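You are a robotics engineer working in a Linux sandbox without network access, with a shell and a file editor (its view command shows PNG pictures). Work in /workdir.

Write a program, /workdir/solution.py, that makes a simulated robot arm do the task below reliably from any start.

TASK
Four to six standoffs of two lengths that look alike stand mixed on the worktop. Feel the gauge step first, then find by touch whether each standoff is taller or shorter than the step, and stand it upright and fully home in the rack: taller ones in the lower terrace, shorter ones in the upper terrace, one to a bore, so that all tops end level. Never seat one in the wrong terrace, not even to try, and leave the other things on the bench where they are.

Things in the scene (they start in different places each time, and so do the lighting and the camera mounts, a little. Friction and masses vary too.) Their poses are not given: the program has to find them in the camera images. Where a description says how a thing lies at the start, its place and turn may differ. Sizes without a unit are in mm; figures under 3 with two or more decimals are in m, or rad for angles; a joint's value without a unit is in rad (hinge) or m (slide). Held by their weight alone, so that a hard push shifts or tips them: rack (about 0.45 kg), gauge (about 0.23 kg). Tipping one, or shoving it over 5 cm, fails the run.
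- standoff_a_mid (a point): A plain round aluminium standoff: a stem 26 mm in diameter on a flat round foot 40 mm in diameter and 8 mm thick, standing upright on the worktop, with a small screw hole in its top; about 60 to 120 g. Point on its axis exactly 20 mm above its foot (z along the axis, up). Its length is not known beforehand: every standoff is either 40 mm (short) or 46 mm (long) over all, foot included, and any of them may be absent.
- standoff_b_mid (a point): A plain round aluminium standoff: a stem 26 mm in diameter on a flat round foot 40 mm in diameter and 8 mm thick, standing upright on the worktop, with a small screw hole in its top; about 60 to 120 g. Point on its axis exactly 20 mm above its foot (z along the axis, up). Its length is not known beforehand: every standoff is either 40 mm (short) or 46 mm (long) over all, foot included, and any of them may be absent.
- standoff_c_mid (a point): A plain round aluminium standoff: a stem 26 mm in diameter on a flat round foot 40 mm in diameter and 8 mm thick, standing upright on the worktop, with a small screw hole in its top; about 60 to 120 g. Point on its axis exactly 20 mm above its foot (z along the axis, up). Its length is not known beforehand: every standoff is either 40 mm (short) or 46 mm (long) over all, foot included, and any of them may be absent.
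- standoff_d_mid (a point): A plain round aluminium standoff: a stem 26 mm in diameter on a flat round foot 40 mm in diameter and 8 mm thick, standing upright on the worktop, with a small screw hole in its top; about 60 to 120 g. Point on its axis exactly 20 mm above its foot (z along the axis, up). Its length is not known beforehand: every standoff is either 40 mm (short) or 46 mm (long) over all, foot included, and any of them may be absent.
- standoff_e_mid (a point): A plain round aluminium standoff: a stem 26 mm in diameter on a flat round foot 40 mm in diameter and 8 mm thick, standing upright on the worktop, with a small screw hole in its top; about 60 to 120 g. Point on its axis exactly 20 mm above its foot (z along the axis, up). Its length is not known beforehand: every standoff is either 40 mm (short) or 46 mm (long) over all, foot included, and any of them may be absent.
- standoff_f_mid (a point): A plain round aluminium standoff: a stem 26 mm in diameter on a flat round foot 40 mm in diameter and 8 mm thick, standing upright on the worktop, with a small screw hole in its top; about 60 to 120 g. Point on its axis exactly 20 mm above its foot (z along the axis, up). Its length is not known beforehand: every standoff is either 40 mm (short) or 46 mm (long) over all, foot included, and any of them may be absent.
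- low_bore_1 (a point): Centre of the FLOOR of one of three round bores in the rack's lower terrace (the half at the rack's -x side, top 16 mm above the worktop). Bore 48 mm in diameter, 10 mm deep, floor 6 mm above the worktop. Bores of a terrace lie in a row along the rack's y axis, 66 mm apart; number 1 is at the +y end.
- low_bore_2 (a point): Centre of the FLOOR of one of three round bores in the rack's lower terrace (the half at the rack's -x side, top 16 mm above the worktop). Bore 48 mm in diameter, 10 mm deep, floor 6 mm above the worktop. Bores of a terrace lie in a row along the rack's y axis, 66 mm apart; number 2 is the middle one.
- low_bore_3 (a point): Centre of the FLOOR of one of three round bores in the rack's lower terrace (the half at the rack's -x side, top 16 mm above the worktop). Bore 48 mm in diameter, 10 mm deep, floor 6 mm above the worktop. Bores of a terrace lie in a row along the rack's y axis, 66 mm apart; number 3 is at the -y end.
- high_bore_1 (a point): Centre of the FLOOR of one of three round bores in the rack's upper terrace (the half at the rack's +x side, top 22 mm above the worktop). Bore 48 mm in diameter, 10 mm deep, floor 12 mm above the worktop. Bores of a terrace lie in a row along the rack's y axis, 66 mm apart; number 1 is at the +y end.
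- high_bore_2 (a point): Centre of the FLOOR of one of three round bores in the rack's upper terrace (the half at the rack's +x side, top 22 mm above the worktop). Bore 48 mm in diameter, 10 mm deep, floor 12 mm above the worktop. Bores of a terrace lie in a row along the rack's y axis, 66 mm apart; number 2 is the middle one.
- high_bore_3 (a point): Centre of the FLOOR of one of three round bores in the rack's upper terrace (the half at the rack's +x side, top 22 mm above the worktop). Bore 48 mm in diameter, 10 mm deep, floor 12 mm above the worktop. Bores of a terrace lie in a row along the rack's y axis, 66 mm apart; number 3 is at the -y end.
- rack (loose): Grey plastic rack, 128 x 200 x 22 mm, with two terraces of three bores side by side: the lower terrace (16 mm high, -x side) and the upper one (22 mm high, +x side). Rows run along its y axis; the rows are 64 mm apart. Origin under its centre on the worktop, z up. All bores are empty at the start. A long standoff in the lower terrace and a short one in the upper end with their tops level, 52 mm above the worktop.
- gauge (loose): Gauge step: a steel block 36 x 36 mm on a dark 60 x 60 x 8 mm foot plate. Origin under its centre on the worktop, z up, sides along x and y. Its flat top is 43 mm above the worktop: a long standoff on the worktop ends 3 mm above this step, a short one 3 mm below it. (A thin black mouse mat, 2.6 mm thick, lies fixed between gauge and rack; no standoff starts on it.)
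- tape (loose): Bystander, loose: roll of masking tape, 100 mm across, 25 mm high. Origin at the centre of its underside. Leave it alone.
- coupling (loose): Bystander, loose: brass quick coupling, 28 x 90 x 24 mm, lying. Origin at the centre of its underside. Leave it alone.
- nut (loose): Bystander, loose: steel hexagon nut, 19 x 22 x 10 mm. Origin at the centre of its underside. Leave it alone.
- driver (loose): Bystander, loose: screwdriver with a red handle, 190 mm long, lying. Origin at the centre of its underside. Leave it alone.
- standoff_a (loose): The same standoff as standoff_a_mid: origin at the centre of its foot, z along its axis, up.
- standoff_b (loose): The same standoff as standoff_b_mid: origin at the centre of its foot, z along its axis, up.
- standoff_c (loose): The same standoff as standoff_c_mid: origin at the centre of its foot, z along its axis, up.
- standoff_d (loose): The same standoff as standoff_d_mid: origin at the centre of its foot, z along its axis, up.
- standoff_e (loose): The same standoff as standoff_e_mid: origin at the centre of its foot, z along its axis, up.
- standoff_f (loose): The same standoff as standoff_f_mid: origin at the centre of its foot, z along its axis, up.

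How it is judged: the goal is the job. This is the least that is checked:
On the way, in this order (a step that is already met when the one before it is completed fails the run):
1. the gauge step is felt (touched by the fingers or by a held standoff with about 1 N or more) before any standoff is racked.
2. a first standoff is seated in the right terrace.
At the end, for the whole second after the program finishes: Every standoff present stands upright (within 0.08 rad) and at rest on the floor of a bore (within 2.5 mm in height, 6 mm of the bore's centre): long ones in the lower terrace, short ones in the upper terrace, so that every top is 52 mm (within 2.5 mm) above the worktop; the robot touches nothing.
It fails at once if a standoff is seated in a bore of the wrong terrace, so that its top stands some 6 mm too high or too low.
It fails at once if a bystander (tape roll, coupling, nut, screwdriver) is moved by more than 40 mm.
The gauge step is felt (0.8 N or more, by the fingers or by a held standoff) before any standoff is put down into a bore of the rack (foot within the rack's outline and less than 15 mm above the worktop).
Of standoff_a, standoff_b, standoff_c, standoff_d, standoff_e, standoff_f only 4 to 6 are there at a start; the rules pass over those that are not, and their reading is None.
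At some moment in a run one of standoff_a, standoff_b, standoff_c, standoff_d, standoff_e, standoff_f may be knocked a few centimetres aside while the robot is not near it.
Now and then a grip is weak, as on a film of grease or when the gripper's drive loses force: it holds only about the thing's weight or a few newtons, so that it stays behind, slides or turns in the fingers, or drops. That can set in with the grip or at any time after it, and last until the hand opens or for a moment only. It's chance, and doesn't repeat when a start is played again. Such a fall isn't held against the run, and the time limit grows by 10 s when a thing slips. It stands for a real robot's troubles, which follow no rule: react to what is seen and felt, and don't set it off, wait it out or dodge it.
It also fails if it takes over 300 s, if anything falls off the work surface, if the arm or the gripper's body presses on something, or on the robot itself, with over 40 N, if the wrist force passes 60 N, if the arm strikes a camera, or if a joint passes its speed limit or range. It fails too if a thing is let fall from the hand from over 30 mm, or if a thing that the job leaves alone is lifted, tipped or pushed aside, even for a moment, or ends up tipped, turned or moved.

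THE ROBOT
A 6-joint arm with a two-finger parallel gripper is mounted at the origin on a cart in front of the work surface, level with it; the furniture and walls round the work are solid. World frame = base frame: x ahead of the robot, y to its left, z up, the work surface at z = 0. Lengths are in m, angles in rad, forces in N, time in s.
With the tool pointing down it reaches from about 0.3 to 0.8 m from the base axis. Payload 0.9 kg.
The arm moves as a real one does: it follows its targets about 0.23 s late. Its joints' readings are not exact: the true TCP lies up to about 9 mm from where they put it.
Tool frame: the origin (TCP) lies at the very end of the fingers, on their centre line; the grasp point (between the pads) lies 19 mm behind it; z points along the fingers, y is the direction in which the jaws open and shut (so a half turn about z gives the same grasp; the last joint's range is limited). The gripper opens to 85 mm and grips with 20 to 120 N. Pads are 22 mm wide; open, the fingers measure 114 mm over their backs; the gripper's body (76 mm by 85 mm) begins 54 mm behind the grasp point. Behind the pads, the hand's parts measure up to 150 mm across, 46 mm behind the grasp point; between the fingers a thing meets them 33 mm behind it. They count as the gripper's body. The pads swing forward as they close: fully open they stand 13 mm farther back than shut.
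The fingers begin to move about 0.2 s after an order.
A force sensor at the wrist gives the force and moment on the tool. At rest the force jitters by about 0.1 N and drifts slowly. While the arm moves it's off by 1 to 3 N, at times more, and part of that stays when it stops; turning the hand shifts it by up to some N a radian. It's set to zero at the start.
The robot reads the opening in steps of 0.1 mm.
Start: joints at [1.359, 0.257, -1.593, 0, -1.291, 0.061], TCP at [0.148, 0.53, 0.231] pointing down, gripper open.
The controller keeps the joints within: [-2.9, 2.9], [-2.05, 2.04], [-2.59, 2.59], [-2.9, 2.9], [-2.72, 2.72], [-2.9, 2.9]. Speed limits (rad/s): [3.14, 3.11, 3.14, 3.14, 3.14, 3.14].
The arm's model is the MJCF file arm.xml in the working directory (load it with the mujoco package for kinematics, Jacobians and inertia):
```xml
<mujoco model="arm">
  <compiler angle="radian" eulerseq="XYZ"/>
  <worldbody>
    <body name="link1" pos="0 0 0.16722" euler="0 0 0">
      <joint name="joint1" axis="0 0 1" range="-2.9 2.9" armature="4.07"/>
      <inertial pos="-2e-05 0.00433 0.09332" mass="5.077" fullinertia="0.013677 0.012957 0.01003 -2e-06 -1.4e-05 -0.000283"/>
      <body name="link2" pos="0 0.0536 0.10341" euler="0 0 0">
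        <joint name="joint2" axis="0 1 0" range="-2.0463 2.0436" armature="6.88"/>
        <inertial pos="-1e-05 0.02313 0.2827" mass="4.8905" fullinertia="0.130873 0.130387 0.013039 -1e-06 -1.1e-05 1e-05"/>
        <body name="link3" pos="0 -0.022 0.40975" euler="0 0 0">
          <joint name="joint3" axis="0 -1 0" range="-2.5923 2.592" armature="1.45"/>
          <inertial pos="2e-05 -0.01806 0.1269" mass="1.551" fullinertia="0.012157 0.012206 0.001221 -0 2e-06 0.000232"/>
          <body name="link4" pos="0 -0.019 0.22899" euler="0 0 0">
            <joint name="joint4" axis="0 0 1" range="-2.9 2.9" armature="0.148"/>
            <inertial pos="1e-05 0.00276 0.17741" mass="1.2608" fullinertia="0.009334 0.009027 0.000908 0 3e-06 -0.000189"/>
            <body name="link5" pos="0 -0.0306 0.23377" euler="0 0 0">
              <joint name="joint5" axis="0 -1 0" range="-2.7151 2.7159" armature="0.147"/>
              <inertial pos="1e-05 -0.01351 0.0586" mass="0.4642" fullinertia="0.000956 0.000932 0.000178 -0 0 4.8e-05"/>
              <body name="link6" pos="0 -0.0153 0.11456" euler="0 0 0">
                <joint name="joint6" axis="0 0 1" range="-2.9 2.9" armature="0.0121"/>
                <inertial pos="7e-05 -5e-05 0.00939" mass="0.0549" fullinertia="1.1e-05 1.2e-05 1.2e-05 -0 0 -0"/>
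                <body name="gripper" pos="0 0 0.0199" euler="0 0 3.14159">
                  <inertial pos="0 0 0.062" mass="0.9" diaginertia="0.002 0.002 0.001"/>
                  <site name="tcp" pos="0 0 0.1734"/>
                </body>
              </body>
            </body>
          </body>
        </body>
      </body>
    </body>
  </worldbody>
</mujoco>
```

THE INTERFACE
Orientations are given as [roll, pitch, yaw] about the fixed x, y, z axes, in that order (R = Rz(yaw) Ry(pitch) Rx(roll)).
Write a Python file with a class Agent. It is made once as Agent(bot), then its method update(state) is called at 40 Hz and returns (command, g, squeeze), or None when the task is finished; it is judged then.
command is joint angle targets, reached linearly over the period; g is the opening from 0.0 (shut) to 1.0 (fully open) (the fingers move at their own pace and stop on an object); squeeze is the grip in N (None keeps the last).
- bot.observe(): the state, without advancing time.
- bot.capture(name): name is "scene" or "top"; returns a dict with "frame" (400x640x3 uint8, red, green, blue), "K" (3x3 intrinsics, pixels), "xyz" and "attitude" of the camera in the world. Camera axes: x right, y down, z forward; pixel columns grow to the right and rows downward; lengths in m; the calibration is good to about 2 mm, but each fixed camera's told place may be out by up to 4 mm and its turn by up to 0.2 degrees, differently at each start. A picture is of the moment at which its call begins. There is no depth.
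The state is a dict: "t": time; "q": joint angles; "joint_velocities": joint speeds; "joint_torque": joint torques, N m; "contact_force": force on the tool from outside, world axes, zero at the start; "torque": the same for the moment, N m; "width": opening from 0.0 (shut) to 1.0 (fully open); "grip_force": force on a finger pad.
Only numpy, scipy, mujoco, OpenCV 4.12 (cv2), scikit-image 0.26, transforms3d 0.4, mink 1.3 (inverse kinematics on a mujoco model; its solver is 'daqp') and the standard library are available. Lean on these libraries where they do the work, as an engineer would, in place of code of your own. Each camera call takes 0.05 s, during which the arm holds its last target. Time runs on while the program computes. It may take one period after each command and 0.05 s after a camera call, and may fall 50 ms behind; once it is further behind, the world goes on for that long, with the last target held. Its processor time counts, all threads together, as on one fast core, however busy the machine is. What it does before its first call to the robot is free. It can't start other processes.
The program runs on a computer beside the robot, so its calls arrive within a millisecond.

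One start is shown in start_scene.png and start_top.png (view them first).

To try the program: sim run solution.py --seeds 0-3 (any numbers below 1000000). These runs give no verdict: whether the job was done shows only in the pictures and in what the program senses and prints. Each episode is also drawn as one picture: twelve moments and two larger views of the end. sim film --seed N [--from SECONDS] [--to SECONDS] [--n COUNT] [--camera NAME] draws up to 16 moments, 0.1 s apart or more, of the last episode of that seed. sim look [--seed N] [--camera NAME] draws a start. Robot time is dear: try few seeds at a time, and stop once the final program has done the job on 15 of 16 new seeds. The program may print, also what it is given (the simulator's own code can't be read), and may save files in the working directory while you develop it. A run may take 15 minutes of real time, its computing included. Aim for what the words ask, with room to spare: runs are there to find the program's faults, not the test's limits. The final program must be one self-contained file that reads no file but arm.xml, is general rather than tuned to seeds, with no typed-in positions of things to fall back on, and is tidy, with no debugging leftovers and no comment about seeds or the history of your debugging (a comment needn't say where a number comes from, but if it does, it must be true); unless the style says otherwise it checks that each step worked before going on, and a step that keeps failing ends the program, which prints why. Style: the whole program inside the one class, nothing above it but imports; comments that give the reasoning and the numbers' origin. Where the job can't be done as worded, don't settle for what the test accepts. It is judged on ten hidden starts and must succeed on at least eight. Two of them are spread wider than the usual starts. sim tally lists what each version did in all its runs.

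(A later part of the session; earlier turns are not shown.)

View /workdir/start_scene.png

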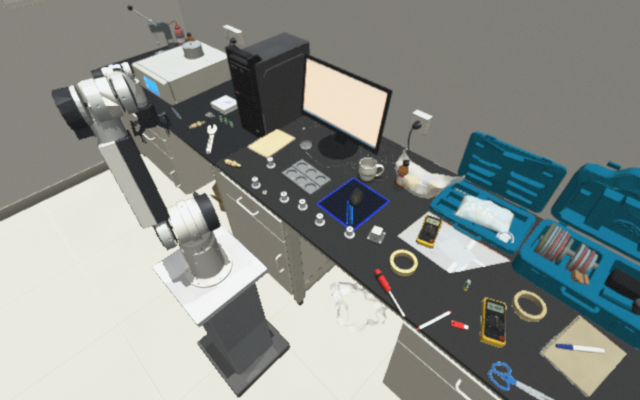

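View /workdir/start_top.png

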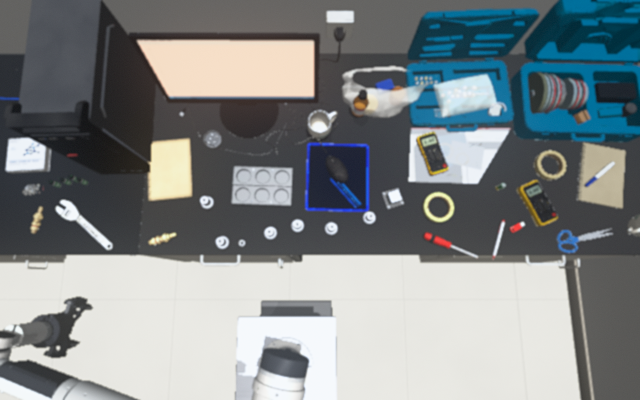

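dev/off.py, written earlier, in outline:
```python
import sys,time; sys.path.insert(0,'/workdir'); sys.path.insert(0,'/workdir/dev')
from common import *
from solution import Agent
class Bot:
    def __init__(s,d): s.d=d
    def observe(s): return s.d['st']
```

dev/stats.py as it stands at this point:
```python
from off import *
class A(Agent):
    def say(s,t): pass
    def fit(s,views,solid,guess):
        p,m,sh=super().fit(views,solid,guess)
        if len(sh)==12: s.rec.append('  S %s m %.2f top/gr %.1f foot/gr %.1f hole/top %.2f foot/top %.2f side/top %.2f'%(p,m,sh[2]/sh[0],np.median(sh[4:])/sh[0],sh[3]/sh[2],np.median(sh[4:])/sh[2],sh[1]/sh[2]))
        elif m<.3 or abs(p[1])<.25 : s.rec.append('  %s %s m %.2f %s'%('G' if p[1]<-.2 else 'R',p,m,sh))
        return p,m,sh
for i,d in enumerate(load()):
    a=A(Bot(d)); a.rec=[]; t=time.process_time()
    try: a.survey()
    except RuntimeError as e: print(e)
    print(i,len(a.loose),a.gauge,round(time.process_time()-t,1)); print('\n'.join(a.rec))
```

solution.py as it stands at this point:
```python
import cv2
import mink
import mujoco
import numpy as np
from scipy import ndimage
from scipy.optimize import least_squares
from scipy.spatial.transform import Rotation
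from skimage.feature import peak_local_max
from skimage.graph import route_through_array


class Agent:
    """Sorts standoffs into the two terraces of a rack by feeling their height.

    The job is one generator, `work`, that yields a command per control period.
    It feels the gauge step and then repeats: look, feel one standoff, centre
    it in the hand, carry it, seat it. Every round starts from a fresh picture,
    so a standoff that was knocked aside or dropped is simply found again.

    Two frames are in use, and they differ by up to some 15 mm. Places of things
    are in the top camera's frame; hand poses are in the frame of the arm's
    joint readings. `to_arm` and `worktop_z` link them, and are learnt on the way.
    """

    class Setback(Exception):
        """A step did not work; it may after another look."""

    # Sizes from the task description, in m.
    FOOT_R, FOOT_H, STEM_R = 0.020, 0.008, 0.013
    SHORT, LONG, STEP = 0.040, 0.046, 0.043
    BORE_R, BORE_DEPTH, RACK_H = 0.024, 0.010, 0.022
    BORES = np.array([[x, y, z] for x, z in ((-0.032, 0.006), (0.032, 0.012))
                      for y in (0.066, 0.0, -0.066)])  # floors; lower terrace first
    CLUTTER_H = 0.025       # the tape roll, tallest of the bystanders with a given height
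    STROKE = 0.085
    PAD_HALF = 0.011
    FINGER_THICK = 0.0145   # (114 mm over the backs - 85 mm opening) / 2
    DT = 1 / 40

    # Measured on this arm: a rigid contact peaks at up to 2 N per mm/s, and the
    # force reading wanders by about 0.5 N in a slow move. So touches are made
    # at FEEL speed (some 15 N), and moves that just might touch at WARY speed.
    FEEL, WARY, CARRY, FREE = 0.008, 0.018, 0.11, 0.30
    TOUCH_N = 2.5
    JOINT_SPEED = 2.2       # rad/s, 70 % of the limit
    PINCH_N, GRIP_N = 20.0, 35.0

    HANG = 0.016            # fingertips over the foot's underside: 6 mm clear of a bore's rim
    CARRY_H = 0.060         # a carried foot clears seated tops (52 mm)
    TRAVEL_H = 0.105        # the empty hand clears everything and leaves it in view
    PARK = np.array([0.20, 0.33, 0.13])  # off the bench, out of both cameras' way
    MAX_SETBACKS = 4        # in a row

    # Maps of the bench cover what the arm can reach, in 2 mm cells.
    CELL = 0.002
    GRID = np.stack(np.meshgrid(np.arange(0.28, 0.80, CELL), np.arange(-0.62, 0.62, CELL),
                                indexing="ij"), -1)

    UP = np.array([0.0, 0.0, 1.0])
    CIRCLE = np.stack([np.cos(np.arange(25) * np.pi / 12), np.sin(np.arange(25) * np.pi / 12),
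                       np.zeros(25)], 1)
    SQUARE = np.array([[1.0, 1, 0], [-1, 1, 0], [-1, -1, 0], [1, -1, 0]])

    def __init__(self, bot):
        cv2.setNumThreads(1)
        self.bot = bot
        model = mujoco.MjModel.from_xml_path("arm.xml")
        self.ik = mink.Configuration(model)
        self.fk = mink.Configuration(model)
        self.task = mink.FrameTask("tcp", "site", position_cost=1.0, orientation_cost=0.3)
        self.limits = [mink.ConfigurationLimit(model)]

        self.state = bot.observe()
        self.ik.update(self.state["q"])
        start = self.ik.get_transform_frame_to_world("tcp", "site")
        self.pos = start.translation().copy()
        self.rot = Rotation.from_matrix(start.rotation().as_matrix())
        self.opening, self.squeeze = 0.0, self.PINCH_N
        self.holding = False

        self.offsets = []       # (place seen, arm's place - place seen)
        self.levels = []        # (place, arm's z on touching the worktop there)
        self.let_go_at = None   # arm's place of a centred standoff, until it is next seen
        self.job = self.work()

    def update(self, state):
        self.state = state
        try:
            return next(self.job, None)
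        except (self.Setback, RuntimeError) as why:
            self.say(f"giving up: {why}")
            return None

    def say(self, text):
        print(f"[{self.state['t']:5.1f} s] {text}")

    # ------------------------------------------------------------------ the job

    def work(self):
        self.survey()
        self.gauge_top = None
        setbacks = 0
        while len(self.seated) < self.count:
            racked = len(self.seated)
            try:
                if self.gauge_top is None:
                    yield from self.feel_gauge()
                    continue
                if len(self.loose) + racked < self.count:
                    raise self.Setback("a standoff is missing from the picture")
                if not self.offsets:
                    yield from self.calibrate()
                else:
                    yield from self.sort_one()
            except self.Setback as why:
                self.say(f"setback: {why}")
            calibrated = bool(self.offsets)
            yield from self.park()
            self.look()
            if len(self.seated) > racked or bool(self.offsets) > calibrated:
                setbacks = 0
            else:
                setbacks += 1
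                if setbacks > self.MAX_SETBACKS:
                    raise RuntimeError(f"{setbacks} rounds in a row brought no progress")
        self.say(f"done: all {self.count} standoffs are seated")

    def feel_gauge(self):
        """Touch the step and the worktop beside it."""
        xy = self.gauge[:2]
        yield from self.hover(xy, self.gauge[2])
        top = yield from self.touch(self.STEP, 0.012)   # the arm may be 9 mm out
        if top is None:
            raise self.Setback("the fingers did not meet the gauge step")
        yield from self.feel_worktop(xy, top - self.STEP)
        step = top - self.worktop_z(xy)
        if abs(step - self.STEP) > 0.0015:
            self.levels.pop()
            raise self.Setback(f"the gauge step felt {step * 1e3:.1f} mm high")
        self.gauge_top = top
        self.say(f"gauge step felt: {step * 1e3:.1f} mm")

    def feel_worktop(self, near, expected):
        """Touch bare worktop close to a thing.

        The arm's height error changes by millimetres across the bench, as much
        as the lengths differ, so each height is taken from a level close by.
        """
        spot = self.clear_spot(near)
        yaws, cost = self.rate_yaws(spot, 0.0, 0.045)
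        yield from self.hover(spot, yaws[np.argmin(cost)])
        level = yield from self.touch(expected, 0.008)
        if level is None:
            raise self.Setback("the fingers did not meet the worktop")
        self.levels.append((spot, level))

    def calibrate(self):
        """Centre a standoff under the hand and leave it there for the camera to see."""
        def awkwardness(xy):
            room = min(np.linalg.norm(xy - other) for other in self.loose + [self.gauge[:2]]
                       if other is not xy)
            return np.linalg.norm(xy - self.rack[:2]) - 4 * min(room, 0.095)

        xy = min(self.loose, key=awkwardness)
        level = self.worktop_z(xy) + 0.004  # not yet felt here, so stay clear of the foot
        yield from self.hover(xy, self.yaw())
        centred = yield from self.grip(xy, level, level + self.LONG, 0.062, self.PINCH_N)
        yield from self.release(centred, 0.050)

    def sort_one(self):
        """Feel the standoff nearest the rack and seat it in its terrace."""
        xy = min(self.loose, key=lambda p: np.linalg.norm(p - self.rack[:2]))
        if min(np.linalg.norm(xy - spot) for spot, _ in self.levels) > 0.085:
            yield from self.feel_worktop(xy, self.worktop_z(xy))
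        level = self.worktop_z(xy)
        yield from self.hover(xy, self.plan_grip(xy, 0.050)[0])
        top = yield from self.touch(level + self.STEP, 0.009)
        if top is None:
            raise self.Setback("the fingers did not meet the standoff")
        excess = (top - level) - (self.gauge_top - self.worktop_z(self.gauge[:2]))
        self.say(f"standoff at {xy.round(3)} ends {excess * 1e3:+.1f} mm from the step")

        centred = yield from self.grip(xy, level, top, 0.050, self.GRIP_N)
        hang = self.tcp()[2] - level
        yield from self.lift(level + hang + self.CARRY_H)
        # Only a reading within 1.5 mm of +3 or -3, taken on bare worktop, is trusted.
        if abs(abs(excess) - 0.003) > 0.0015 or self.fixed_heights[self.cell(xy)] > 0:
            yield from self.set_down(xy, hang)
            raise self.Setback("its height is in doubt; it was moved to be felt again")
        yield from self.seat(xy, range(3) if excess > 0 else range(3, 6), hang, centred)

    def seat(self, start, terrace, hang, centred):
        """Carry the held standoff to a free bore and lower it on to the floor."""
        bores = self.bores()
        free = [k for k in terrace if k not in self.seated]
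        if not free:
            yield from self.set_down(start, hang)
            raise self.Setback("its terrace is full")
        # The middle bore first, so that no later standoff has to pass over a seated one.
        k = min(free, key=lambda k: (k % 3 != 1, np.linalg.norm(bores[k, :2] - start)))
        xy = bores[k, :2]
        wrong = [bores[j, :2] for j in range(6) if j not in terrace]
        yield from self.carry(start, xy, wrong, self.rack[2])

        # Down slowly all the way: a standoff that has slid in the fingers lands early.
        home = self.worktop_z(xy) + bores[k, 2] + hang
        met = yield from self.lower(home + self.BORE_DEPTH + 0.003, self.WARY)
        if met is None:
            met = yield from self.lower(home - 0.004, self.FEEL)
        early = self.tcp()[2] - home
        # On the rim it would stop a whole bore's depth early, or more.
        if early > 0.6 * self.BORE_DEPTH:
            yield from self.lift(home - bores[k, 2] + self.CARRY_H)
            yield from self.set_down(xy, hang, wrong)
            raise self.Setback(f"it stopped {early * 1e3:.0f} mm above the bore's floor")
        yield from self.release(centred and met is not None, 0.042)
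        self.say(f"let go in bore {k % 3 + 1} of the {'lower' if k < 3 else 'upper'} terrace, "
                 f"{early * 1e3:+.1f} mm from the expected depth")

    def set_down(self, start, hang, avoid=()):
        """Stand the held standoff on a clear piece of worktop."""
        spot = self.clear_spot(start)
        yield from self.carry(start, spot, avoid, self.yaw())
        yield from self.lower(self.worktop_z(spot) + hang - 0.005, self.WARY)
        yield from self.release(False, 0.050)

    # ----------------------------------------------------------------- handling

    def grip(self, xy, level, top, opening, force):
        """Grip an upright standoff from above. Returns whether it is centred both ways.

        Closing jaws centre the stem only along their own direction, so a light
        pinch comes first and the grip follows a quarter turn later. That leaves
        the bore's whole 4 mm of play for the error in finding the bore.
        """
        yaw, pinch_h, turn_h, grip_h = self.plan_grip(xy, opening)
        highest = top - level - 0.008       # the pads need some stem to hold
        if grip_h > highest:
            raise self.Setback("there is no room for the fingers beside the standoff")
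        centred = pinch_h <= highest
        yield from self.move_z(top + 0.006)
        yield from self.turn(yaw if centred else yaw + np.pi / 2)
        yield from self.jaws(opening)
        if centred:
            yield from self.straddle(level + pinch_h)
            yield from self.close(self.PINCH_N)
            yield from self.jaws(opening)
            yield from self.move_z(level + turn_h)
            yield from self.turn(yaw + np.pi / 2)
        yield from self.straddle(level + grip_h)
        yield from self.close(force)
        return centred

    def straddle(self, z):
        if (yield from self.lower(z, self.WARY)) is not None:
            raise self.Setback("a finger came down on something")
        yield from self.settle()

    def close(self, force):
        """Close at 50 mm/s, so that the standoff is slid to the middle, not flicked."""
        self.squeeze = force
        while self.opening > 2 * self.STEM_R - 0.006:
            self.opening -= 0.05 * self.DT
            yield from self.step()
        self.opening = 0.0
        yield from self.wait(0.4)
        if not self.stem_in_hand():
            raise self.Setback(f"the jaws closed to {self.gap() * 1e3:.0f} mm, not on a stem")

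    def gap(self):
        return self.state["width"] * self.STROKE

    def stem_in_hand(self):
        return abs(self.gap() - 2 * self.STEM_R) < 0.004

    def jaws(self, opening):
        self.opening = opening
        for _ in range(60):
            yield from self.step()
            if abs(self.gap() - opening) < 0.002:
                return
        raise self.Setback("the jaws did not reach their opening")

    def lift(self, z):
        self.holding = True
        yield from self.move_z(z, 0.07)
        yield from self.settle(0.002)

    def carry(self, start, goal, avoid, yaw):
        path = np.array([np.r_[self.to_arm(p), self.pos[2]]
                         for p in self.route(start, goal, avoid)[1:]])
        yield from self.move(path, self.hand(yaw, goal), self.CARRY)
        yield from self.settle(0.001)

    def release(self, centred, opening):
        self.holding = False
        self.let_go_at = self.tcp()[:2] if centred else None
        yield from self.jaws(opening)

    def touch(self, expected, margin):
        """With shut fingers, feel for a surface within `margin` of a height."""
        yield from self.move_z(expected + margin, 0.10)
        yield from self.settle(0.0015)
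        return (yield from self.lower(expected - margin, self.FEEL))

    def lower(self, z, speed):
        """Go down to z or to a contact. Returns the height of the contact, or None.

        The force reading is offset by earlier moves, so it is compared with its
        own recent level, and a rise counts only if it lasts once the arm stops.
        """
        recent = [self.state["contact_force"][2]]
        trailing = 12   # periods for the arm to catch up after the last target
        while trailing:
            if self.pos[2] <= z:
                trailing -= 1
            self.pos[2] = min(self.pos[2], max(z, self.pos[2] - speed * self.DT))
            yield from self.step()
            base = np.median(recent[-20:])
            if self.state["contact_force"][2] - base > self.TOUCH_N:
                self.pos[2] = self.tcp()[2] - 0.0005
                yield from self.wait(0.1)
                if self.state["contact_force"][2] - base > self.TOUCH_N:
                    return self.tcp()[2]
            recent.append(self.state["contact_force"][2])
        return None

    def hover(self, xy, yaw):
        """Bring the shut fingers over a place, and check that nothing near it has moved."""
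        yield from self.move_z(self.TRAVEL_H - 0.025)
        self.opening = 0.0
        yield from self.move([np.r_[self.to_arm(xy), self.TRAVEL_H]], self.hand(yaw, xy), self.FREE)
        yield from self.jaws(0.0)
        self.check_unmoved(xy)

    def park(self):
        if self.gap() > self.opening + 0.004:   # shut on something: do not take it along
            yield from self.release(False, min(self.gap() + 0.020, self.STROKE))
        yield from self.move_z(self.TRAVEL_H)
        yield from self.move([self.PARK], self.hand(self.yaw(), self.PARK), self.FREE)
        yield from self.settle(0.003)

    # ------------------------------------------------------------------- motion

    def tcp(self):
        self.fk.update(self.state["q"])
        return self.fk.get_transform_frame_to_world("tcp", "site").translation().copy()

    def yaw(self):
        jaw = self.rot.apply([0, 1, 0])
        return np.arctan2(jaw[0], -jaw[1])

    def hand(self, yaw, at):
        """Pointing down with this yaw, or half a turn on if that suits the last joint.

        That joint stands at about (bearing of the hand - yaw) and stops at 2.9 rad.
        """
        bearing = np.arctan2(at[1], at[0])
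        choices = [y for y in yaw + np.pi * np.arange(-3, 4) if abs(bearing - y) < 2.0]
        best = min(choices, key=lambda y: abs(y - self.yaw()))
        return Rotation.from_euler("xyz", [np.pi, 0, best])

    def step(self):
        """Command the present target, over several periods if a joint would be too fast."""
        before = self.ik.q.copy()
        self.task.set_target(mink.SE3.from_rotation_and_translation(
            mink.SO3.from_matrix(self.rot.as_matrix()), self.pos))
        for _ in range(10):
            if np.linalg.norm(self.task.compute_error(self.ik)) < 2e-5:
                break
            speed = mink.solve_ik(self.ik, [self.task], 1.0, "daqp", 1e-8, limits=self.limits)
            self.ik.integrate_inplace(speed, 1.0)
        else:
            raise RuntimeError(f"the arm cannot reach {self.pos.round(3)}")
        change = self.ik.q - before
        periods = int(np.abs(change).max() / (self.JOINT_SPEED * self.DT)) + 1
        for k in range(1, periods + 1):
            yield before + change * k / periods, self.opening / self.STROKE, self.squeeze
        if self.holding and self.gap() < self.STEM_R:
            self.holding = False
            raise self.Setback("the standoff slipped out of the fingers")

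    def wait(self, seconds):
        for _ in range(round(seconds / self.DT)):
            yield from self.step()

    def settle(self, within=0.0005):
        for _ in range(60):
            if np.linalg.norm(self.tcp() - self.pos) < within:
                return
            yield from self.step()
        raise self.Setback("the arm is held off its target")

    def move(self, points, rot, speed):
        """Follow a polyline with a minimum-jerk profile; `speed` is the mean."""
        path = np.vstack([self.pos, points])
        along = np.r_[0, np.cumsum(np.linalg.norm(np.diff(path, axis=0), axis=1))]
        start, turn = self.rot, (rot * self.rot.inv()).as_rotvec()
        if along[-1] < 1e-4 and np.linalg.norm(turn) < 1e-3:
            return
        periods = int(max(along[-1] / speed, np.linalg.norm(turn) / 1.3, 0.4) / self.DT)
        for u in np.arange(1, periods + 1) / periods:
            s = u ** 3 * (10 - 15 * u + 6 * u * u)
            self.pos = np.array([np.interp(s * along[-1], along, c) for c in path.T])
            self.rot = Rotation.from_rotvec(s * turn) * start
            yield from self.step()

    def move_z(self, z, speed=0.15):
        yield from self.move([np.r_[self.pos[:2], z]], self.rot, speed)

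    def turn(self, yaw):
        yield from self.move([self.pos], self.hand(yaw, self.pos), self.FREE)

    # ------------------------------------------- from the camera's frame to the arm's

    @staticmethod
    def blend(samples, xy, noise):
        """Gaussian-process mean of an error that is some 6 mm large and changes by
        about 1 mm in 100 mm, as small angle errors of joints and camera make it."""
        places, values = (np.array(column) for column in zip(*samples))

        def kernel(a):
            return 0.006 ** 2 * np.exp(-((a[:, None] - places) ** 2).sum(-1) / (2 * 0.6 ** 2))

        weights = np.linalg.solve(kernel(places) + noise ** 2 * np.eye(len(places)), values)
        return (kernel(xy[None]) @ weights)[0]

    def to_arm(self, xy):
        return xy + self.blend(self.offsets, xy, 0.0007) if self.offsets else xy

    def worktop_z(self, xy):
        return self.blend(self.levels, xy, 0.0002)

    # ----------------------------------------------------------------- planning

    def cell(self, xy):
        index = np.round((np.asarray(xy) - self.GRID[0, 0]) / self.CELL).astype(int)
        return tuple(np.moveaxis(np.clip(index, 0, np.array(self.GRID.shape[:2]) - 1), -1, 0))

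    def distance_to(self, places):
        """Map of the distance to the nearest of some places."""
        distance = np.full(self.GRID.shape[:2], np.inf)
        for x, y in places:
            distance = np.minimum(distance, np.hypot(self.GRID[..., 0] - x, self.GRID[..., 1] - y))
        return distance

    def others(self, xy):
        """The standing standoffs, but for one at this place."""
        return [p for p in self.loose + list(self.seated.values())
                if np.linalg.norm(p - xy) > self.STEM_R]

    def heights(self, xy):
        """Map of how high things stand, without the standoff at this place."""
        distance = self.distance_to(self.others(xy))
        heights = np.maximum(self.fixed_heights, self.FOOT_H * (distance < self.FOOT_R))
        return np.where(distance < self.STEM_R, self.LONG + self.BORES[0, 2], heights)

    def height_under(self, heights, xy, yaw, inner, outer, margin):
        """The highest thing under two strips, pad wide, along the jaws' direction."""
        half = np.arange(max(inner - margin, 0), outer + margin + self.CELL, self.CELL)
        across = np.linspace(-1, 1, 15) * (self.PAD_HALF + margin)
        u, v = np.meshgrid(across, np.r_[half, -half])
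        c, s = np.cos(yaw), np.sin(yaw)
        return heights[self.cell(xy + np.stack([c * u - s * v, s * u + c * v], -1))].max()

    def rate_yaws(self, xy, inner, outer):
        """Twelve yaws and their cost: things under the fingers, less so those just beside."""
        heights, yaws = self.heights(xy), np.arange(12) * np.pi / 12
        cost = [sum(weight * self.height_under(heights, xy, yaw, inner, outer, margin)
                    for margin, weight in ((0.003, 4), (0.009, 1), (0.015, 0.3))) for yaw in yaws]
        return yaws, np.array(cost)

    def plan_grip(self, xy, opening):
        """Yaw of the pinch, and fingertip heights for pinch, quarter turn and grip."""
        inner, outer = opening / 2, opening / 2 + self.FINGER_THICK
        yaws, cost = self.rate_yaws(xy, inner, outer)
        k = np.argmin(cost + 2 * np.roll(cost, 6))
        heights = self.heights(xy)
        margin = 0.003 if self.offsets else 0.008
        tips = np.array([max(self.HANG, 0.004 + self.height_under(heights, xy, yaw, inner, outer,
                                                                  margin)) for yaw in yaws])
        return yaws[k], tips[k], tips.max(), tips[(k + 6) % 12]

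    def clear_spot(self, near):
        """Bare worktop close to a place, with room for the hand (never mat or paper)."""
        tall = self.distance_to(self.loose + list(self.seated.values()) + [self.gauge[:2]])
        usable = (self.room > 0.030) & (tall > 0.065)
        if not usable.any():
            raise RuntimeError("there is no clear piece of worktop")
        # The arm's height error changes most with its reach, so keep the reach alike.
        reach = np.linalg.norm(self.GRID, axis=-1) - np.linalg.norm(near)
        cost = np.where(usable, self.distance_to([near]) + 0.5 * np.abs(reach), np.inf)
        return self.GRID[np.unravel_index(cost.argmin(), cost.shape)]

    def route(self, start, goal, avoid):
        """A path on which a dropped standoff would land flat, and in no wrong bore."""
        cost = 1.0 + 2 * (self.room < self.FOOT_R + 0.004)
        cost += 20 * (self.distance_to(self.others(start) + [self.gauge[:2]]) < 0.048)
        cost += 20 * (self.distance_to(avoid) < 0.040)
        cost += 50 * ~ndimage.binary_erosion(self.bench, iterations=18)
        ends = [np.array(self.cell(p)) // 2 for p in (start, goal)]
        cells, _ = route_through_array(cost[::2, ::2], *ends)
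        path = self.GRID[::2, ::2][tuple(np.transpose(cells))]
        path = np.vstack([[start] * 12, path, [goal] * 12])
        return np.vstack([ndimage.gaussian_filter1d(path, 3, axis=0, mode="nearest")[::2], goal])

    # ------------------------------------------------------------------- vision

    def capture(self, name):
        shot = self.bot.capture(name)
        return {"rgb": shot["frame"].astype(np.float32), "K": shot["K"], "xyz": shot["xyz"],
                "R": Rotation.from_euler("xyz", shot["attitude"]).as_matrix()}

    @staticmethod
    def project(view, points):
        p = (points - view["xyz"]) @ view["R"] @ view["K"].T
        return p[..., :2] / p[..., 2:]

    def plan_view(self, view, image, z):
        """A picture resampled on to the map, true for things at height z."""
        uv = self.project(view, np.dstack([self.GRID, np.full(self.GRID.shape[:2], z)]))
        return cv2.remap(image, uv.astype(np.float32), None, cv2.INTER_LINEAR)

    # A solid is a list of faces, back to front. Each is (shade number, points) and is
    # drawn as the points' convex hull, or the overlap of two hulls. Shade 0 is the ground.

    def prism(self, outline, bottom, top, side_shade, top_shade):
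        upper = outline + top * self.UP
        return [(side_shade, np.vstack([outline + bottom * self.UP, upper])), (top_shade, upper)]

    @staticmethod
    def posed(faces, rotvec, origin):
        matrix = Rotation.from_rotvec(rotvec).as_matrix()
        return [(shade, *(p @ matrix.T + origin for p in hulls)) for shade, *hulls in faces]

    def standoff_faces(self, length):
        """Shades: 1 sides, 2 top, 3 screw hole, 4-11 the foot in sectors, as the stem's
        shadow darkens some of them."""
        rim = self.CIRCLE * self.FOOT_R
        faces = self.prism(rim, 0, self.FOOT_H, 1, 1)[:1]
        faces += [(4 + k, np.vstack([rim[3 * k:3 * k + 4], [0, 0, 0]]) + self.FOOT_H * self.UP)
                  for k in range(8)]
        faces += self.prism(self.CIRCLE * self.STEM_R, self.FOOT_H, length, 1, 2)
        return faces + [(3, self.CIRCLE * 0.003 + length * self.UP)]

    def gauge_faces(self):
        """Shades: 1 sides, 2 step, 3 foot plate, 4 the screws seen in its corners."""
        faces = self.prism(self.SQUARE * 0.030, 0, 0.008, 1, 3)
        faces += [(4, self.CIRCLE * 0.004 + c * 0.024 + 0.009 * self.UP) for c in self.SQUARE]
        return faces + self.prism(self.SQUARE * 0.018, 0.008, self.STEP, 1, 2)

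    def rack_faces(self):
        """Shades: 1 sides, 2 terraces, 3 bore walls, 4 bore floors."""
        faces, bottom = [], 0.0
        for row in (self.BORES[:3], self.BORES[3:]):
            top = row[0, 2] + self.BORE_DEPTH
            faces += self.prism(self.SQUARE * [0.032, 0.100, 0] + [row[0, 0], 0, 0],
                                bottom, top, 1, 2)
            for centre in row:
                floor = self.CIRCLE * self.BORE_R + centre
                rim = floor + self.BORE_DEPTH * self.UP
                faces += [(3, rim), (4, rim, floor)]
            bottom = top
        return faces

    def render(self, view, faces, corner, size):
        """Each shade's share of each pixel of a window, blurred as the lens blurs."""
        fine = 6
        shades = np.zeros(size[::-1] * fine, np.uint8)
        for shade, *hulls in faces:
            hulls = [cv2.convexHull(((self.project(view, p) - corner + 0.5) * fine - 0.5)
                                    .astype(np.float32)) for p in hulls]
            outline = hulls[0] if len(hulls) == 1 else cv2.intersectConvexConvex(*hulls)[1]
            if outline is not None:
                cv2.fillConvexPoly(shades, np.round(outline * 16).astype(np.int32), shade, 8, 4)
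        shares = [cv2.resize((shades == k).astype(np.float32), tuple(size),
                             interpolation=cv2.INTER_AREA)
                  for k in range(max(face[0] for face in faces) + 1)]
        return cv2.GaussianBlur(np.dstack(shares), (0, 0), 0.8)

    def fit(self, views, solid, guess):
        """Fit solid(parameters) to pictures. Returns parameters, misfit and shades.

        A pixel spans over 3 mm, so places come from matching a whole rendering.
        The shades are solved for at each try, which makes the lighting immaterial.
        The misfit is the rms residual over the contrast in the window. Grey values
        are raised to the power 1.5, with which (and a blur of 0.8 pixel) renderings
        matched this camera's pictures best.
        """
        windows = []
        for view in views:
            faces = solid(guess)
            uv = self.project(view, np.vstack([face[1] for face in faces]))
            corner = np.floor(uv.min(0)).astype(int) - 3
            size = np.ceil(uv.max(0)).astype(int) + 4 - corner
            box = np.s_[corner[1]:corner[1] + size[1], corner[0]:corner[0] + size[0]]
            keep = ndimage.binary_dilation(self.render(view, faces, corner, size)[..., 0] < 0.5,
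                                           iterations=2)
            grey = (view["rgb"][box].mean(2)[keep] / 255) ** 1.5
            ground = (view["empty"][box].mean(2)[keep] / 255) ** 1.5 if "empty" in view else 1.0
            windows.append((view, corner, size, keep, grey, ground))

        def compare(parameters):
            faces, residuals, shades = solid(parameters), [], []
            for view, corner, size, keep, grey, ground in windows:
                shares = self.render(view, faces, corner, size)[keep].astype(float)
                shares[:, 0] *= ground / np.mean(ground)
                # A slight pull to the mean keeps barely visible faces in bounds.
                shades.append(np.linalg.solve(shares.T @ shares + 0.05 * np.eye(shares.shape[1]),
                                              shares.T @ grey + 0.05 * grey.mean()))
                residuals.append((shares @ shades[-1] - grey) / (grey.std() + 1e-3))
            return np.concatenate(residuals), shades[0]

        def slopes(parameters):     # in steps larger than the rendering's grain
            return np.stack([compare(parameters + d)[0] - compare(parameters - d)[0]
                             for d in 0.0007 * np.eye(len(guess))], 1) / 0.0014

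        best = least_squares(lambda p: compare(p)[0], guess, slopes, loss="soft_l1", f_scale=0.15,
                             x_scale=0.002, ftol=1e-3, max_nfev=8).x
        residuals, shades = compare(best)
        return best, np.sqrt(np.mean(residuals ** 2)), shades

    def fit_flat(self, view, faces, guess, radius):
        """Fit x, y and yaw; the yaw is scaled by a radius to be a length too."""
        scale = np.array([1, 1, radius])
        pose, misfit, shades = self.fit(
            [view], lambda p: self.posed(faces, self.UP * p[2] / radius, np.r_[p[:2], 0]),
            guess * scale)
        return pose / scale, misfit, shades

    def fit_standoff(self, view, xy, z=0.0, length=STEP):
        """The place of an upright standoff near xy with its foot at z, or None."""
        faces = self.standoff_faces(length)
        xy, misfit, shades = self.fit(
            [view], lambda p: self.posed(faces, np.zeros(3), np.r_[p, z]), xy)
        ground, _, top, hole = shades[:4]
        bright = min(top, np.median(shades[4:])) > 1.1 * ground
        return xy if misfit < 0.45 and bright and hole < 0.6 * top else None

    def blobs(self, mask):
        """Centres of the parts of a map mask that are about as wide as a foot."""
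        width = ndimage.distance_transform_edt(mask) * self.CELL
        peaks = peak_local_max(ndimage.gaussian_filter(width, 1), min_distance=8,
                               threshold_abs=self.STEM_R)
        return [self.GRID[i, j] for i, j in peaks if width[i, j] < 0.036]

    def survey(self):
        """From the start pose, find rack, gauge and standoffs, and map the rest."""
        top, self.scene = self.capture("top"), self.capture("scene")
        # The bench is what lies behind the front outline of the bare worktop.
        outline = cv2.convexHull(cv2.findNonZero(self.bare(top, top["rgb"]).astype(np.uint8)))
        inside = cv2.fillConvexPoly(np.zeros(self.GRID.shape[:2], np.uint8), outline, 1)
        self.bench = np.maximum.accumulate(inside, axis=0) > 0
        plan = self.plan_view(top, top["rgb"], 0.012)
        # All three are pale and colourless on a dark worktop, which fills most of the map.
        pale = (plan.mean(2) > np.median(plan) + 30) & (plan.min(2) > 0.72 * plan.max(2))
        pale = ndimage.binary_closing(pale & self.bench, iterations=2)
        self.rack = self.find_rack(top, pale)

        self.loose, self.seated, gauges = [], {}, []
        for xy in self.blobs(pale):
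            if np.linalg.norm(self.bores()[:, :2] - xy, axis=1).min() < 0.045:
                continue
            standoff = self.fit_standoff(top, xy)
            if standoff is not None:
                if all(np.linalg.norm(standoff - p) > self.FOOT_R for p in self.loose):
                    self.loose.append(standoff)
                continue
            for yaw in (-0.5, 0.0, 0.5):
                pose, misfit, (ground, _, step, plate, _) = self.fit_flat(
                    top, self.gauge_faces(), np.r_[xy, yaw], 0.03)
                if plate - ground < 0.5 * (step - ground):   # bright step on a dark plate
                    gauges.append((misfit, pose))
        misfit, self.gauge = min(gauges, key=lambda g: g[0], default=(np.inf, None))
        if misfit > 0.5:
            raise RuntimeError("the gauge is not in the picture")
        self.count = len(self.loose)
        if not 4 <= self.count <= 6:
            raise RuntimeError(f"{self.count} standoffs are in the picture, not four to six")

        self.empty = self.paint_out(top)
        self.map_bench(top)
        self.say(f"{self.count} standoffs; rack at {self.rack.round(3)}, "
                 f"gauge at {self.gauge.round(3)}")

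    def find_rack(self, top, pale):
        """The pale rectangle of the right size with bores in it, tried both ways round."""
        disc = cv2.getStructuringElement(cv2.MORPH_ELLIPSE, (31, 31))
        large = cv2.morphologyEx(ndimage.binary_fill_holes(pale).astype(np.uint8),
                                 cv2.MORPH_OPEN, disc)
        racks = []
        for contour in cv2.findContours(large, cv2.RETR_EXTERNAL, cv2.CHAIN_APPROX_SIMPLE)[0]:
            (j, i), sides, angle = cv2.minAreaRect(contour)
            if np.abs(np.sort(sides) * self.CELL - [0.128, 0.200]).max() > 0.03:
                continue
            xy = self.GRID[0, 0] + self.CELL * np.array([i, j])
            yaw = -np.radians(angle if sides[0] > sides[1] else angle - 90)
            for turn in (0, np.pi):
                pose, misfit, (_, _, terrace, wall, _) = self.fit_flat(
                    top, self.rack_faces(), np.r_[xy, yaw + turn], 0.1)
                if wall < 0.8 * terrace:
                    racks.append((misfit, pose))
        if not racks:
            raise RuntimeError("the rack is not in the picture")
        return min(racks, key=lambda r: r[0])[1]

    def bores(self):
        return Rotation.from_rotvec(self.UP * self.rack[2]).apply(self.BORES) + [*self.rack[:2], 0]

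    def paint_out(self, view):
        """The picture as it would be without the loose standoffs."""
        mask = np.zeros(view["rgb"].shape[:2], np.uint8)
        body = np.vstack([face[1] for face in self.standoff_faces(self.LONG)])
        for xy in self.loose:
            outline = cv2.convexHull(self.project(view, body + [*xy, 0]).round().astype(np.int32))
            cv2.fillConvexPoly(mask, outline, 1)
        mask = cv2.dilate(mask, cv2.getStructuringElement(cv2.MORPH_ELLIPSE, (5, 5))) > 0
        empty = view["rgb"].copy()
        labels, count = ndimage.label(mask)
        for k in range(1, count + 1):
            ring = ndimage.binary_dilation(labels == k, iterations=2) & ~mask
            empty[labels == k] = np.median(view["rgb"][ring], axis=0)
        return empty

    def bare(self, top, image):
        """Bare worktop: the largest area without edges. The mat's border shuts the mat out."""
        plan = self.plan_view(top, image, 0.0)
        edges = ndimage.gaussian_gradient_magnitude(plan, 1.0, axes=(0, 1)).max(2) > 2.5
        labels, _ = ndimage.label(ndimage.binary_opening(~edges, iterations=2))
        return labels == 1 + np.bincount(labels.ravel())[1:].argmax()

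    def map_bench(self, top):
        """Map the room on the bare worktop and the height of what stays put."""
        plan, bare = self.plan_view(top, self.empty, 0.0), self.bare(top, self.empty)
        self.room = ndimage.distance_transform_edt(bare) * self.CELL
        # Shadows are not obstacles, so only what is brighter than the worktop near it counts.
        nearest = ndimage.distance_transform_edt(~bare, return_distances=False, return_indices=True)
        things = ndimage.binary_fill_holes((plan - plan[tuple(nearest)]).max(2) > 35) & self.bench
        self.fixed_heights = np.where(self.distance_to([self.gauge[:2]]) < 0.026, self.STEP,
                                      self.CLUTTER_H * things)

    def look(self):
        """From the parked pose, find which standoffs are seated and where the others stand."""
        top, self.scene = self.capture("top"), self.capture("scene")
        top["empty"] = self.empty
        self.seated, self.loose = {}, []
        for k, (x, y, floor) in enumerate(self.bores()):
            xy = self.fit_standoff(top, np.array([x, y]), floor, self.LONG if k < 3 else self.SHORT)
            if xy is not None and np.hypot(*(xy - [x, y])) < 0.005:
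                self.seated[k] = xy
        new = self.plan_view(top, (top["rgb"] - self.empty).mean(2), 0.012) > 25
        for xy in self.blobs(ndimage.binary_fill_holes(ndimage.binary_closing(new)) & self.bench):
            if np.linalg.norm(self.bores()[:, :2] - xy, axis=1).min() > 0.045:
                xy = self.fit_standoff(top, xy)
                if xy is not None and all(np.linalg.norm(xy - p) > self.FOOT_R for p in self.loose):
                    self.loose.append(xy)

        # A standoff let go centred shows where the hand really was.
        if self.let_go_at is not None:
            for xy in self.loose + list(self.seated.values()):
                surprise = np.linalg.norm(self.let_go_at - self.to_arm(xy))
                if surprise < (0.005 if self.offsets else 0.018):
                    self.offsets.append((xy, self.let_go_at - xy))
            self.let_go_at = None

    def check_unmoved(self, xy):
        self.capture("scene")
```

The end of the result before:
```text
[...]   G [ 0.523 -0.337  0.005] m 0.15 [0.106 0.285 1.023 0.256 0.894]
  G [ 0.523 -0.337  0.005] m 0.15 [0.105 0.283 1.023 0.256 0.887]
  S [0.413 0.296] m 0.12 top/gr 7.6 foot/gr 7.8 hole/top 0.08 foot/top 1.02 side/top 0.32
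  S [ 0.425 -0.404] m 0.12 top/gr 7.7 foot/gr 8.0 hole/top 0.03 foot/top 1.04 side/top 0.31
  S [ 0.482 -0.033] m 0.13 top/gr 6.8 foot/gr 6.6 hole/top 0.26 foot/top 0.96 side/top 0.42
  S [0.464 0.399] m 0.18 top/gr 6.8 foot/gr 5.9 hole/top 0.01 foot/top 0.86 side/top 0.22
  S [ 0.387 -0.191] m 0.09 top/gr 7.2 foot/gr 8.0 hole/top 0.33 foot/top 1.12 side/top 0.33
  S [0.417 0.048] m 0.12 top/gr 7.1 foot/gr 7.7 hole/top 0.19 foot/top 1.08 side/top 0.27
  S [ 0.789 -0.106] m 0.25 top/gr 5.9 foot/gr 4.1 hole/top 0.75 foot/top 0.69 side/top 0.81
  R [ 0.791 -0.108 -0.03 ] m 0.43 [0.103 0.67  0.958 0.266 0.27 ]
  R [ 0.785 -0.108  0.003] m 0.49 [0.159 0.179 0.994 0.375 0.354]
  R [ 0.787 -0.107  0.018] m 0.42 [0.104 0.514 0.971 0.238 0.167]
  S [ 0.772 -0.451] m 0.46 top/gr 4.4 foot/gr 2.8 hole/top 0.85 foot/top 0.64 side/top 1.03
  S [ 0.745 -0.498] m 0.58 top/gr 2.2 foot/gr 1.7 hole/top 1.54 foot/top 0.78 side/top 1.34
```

```bash
cd /workdir; python3 - <<'E'
s=open('solution.py').read()
a=s.index("    def gauge_faces"); b=s.index("    def rack_faces")
s=s[:a]+'''    def gauge_faces(self):
        """Shades: 1 sides, 2 step, 3 foot plate, 4 the screws seen in its corners, 5-12 the
        ground round it in sectors, as it may stand against something pale."""
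        faces = self.sectors(0.048, 0, 5) + self.prism(self.SQUARE * 0.030, 0, 0.008, 1, 3)
        faces += [(4, self.CIRCLE * 0.004 + c * 0.024 + 0.009 * self.UP) for c in self.SQUARE]
        return faces + self.prism(self.SQUARE * 0.018, 0.008, self.STEP, 1, 2)

'''+s[b:]
s=s.replace('''        rim = self.CIRCLE * self.FOOT_R
        faces = self.prism(rim, 0, self.FOOT_H, 1, 1)[:1]
        faces += [(4 + k, np.vstack([rim[3 * k:3 * k + 4], [0, 0, 0]]) + self.FOOT_H * self.UP)
                  for k in range(8)]
''','''        faces = self.prism(self.CIRCLE * self.FOOT_R, 0, self.FOOT_H, 1, 1)
        faces += self.sectors(self.FOOT_R, self.FOOT_H, 4)
''')
s=s.replace('''    @staticmethod
    def posed(''','''    def sectors(self, radius, z, first_shade):
        return [(first_shade + k,
                 np.vstack([self.CIRCLE[3 * k:3 * k + 4] * radius, [0, 0, 0]]) + z * self.UP)
                for k in range(8)]

    @staticmethod
    def posed(''')
s=s.replace('''        bright = min(top, np.median(shades[4:])) > 1.1 * ground
        return xy if misfit < 0.45 and bright and hole < 0.6 * top else None
''','''        foot = np.median(shades[4:])
        alike = top > 1.1 * ground and foot > 0.58 * top and hole < 0.55 * top
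        return xy if alike and misfit < (0.45 if z else 0.25) else None
''')
a=s.index("    def blobs"); b=s.index("    def survey")
s=s[:a]+'''    def blobs(self, image, contrast):
        """Centres of bright patches on the bench that are about as wide as a foot.

        A difference of Gaussians (10 and 20 mm) answers such a disc with nearly
        half its contrast, and edges, corners and the nut with much less.
        """
        answer = ndimage.gaussian_filter(image, 5) - ndimage.gaussian_filter(image, 10)
        peaks = peak_local_max(answer * self.bench, min_distance=8, threshold_abs=0.25 * contrast)
        return [self.GRID[i, j] for i, j in peaks]

'''+s[b:]
s=s.replace('''        for xy in self.blobs(pale):
            if np.linalg.norm(self.bores()[:, :2] - xy, axis=1).min() < 0.045:
                continue
''','''        for xy in self.blobs(np.where(pale, plan.mean(2) - np.median(plan), 0), 90):
''')
s=s.replace('''                pose, misfit, (ground, _, step, plate, _) = self.fit_flat(
                    top, self.gauge_faces(), np.r_[xy, yaw], 0.03)
                if plate - ground < 0.5 * (step - ground):   # bright step on a dark plate
''','''                pose, misfit, (_, side, step, plate, screws, *_) = self.fit_flat(
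                    top, self.gauge_faces(), np.r_[xy, yaw], 0.03)
                if max(side, plate) < 0.55 * step and screws > 1.5 * plate:
''')
s=s.replace("if misfit > 0.5:","if misfit > 0.4:")
s=s.replace('''        new = self.plan_view(top, (top["rgb"] - self.empty).mean(2), 0.012) > 25
        for xy in self.blobs(ndimage.binary_fill_holes(ndimage.binary_closing(new)) & self.bench):
''','''        new = self.plan_view(top, (top["rgb"] - self.empty).mean(2).clip(0), 0.012)
        for xy in self.blobs(new, 30):
''')
open('solution.py','w').write(s)
E
cat > dev/stats.py <<'E'
from off import *
class A(Agent):
    def say(s,t): pass
    def fit(s,views,solid,guess):
        p,m,sh=super().fit(views,solid,guess); s.n+=1
        if len(sh)==13 and max(sh[1],sh[3])<.55*sh[2] and sh[4]>1.5*sh[3]: s.rec.append('%s %.2f'%(p[:2],m))
        return p,m,sh
for i,d in enumerate(load()):
    a=A(Bot(d)); a.rec=[]; a.n=0; t=time.process_time()
    try: a.survey()
    except RuntimeError as e: print(e); continue
    print(i,len(a.loose),a.n,round(time.process_time()-t,1),a.rec,end=' '); a.look(); print(len(a.loose))
E
OMP_NUM_THREADS=1 python3 dev/stats.py
```

```text
0 4 66 4.6 ['[ 0.518 -0.359] 0.11', '[ 0.518 -0.359] 0.11', '[ 0.518 -0.359] 0.11', '[ 0.402 -0.004] 0.57', '[ 0.679 -0.542] 0.46', '[ 0.682 -0.545] 0.51', '[0.376 0.592] 0.59', '[0.377 0.591] 0.52', '[0.376 0.594] 0.58'] 4
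1 5 67 5.1 ['[ 0.567 -0.339] 0.08', '[ 0.567 -0.339] 0.08', '[0.378 0.586] 0.63', '[0.379 0.586] 0.57', '[0.379 0.59 ] 0.62', '[ 0.694 -0.547] 0.45'] 5
2 6 72 5.5 ['[ 0.526 -0.355] 0.12', '[ 0.527 -0.355] 0.12', '[0.383 0.592] 0.59', '[0.384 0.591] 0.55', '[0.383 0.594] 0.59', '[ 0.604 -0.607] 0.55', '[ 0.605 -0.605] 0.55', '[ 0.687 -0.547] 0.45'] 6
3 6 52 3.3 ['[ 0.461 -0.32 ] 0.06', '[ 0.461 -0.32 ] 0.06', '[ 0.383 -0.058] 0.67', '[0.383 0.589] 0.61', '[0.384 0.589] 0.55', '[0.383 0.592] 0.60'] 6
4 6 138 9.0 ['[ 0.538 -0.353] 0.11', '[ 0.538 -0.353] 0.11', '[ 0.376 -0.071] 0.56', '[0.533 0.052] 0.51', '[0.532 0.05 ] 0.51', '[ 0.68  -0.546] 0.45', '[ 0.683 -0.549] 0.51', '[ 0.733 -0.487] 0.50', '[ 0.735 -0.49 ] 0.48', '[0.532 0.104] 0.56', '[0.543 0.171] 0.54'] 6
5 4 140 9.6 ['[ 0.566 -0.37 ] 0.12', '[ 0.566 -0.37 ] 0.12', '[ 0.566 -0.371] 0.19', '[0.379 0.588] 0.60', '[0.38  0.588] 0.56', '[0.38  0.591] 0.61', '[ 0.605 -0.603] 0.63', '[ 0.438 -0.505] 0.86', '[ 0.686 -0.551] 0.47', '[0.656 0.344] 0.52'] 4
6 6 150 9.9 ['[ 0.558 -0.366] 0.08', '[ 0.558 -0.366] 0.08', '[0.396 0.03 ] 0.75', '[ 0.677 -0.546] 0.46', '[ 0.678 -0.547] 0.50', '[0.648 0.342] 0.52', '[ 0.729 -0.487] 0.54', '[ 0.714 -0.535] 0.49'] 6
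7 5 105 7.5 ['[ 0.537 -0.39 ] 0.07', '[ 0.537 -0.39 ] 0.07', '[ 0.38  -0.034] 0.56', '[ 0.38  -0.035] 0.56', '[0.379 0.59 ] 0.60', '[0.38  0.589] 0.54', '[0.38  0.592] 0.59', '[ 0.686 -0.549] 0.46', '[ 0.687 -0.55 ] 0.49', '[0.646 0.344] 0.52'] 5
8 5 67 4.1 ['[ 0.535 -0.36 ] 0.08', '[ 0.535 -0.36 ] 0.08', '[0.378 0.058] 0.68', '[0.38 0.59] 0.62', '[0.38 0.59] 0.54', '[0.38  0.594] 0.60', '[ 0.693 -0.541] 0.45'] 5
9 6 76 4.0 ['[ 0.519 -0.381] 0.12', '[ 0.519 -0.381] 0.12', '[0.374 0.588] 0.61', '[0.374 0.588] 0.56', '[0.374 0.59 ] 0.60', '[ 0.679 -0.546] 0.43', '[ 0.681 -0.551] 0.52', '[ 0.718 -0.532] 0.47'] 6
10 5 129 6.9 ['[ 0.558 -0.335] 0.12', '[ 0.558 -0.335] 0.12', '[0.565 0.174] 0.52', '[ 0.684 -0.546] 0.44', '[ 0.687 -0.55 ] 0.51', '[0.548 0.109] 0.52', '[ 0.737 -0.488] 0.51', '[ 0.736 -0.492] 0.47'] 5
11 4 140 9.5 ['[ 0.547 -0.386] 0.12', '[ 0.547 -0.386] 0.12', '[ 0.406 -0.064] 0.81', '[0.385 0.589] 0.58', '[0.386 0.589] 0.53', '[0.386 0.592] 0.58', '[ 0.688 -0.546] 0.46', '[0.562 0.101] 0.50', '[0.647 0.344] 0.52', '[0.552 0.163] 0.54', '[ 0.726 -0.535] 0.50', '[ 0.741 -0.487] 0.49', '[ 0.741 -0.488] 0.45'] 4
12 6 114 5.8 ['[ 0.449 -0.317] 0.12', '[ 0.449 -0.317] 0.12', '[0.408 0.012] 0.75', '[0.38 0.59] 0.60', '[0.381 0.59 ] 0.55', '[0.381 0.593] 0.60', '[ 0.684 -0.544] 0.45', '[0.662 0.346] 0.53', '[ 0.719 -0.532] 0.48', '[0.477 0.223] 0.59'] 6
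13 6 68 3.7 ['[ 0.539 -0.341] 0.10', '[ 0.539 -0.341] 0.10', '[0.374 0.056] 0.79', '[0.379 0.057] 0.77', '[0.374 0.592] 0.59', '[0.375 0.591] 0.53', '[0.374 0.595] 0.59', '[ 0.684 -0.542] 0.46', '[ 0.687 -0.544] 0.49'] 6
the gauge is not in the picture
15 4 140 5.6 ['[ 0.47  -0.332] 0.11', '[ 0.47  -0.332] 0.11', '[0.377 0.59 ] 0.61', '[0.377 0.59 ] 0.56', '[0.377 0.593] 0.60', '[ 0.602 -0.605] 0.62', '[ 0.679 -0.548] 0.48', '[0.652 0.346] 0.52', '[0.487 0.173] 0.54'] 4
16 5 75 3.9 ['[ 0.448 -0.348] 0.06', '[ 0.448 -0.348] 0.06', '[ 0.409 -0.06 ] 0.83', '[0.379 0.591] 0.60', '[0.38  0.591] 0.54', '[0.379 0.594] 0.59', '[ 0.686 -0.54 ] 0.45', '[ 0.688 -0.542] 0.51', '[ 0.372 -0.524] 0.83'] 5
17 6 80 3.8 ['[ 0.545 -0.339] 0.09', '[ 0.545 -0.339] 0.09', '[ 0.374 -0.061] 0.55', '[0.376 0.591] 0.62', '[0.376 0.59 ] 0.57', '[0.376 0.593] 0.61', '[0.528 0.118] 0.50', '[0.527 0.118] 0.51', '[ 0.679 -0.547] 0.46'] 6
18 4 74 4.9 ['[ 0.559 -0.333] 0.10', '[ 0.559 -0.333] 0.10', '[ 0.559 -0.333] 0.10', '[0.379 0.594] 0.60', '[0.38  0.592] 0.54', '[0.38  0.596] 0.61', '[ 0.687 -0.541] 0.46'] 4
19 5 141 8.4 ['[ 0.524 -0.337] 0.13', '[ 0.523 -0.337] 0.13', '[0.378 0.593] 0.63', '[0.378 0.586] 0.55', '[0.377 0.588] 0.60', '[ 0.6   -0.602] 0.58', '[ 0.681 -0.552] 0.46', '[ 0.684 -0.555] 0.50', '[0.656 0.34 ] 0.53', '[ 0.719 -0.539] 0.48', '[ 0.736 -0.491] 0.49', '[ 0.736 -0.492] 0.47', '[ 0.736 -0.492] 0.45', '[0.543 0.193] 0.55', '[0.531 0.129] 0.54'] 5
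```

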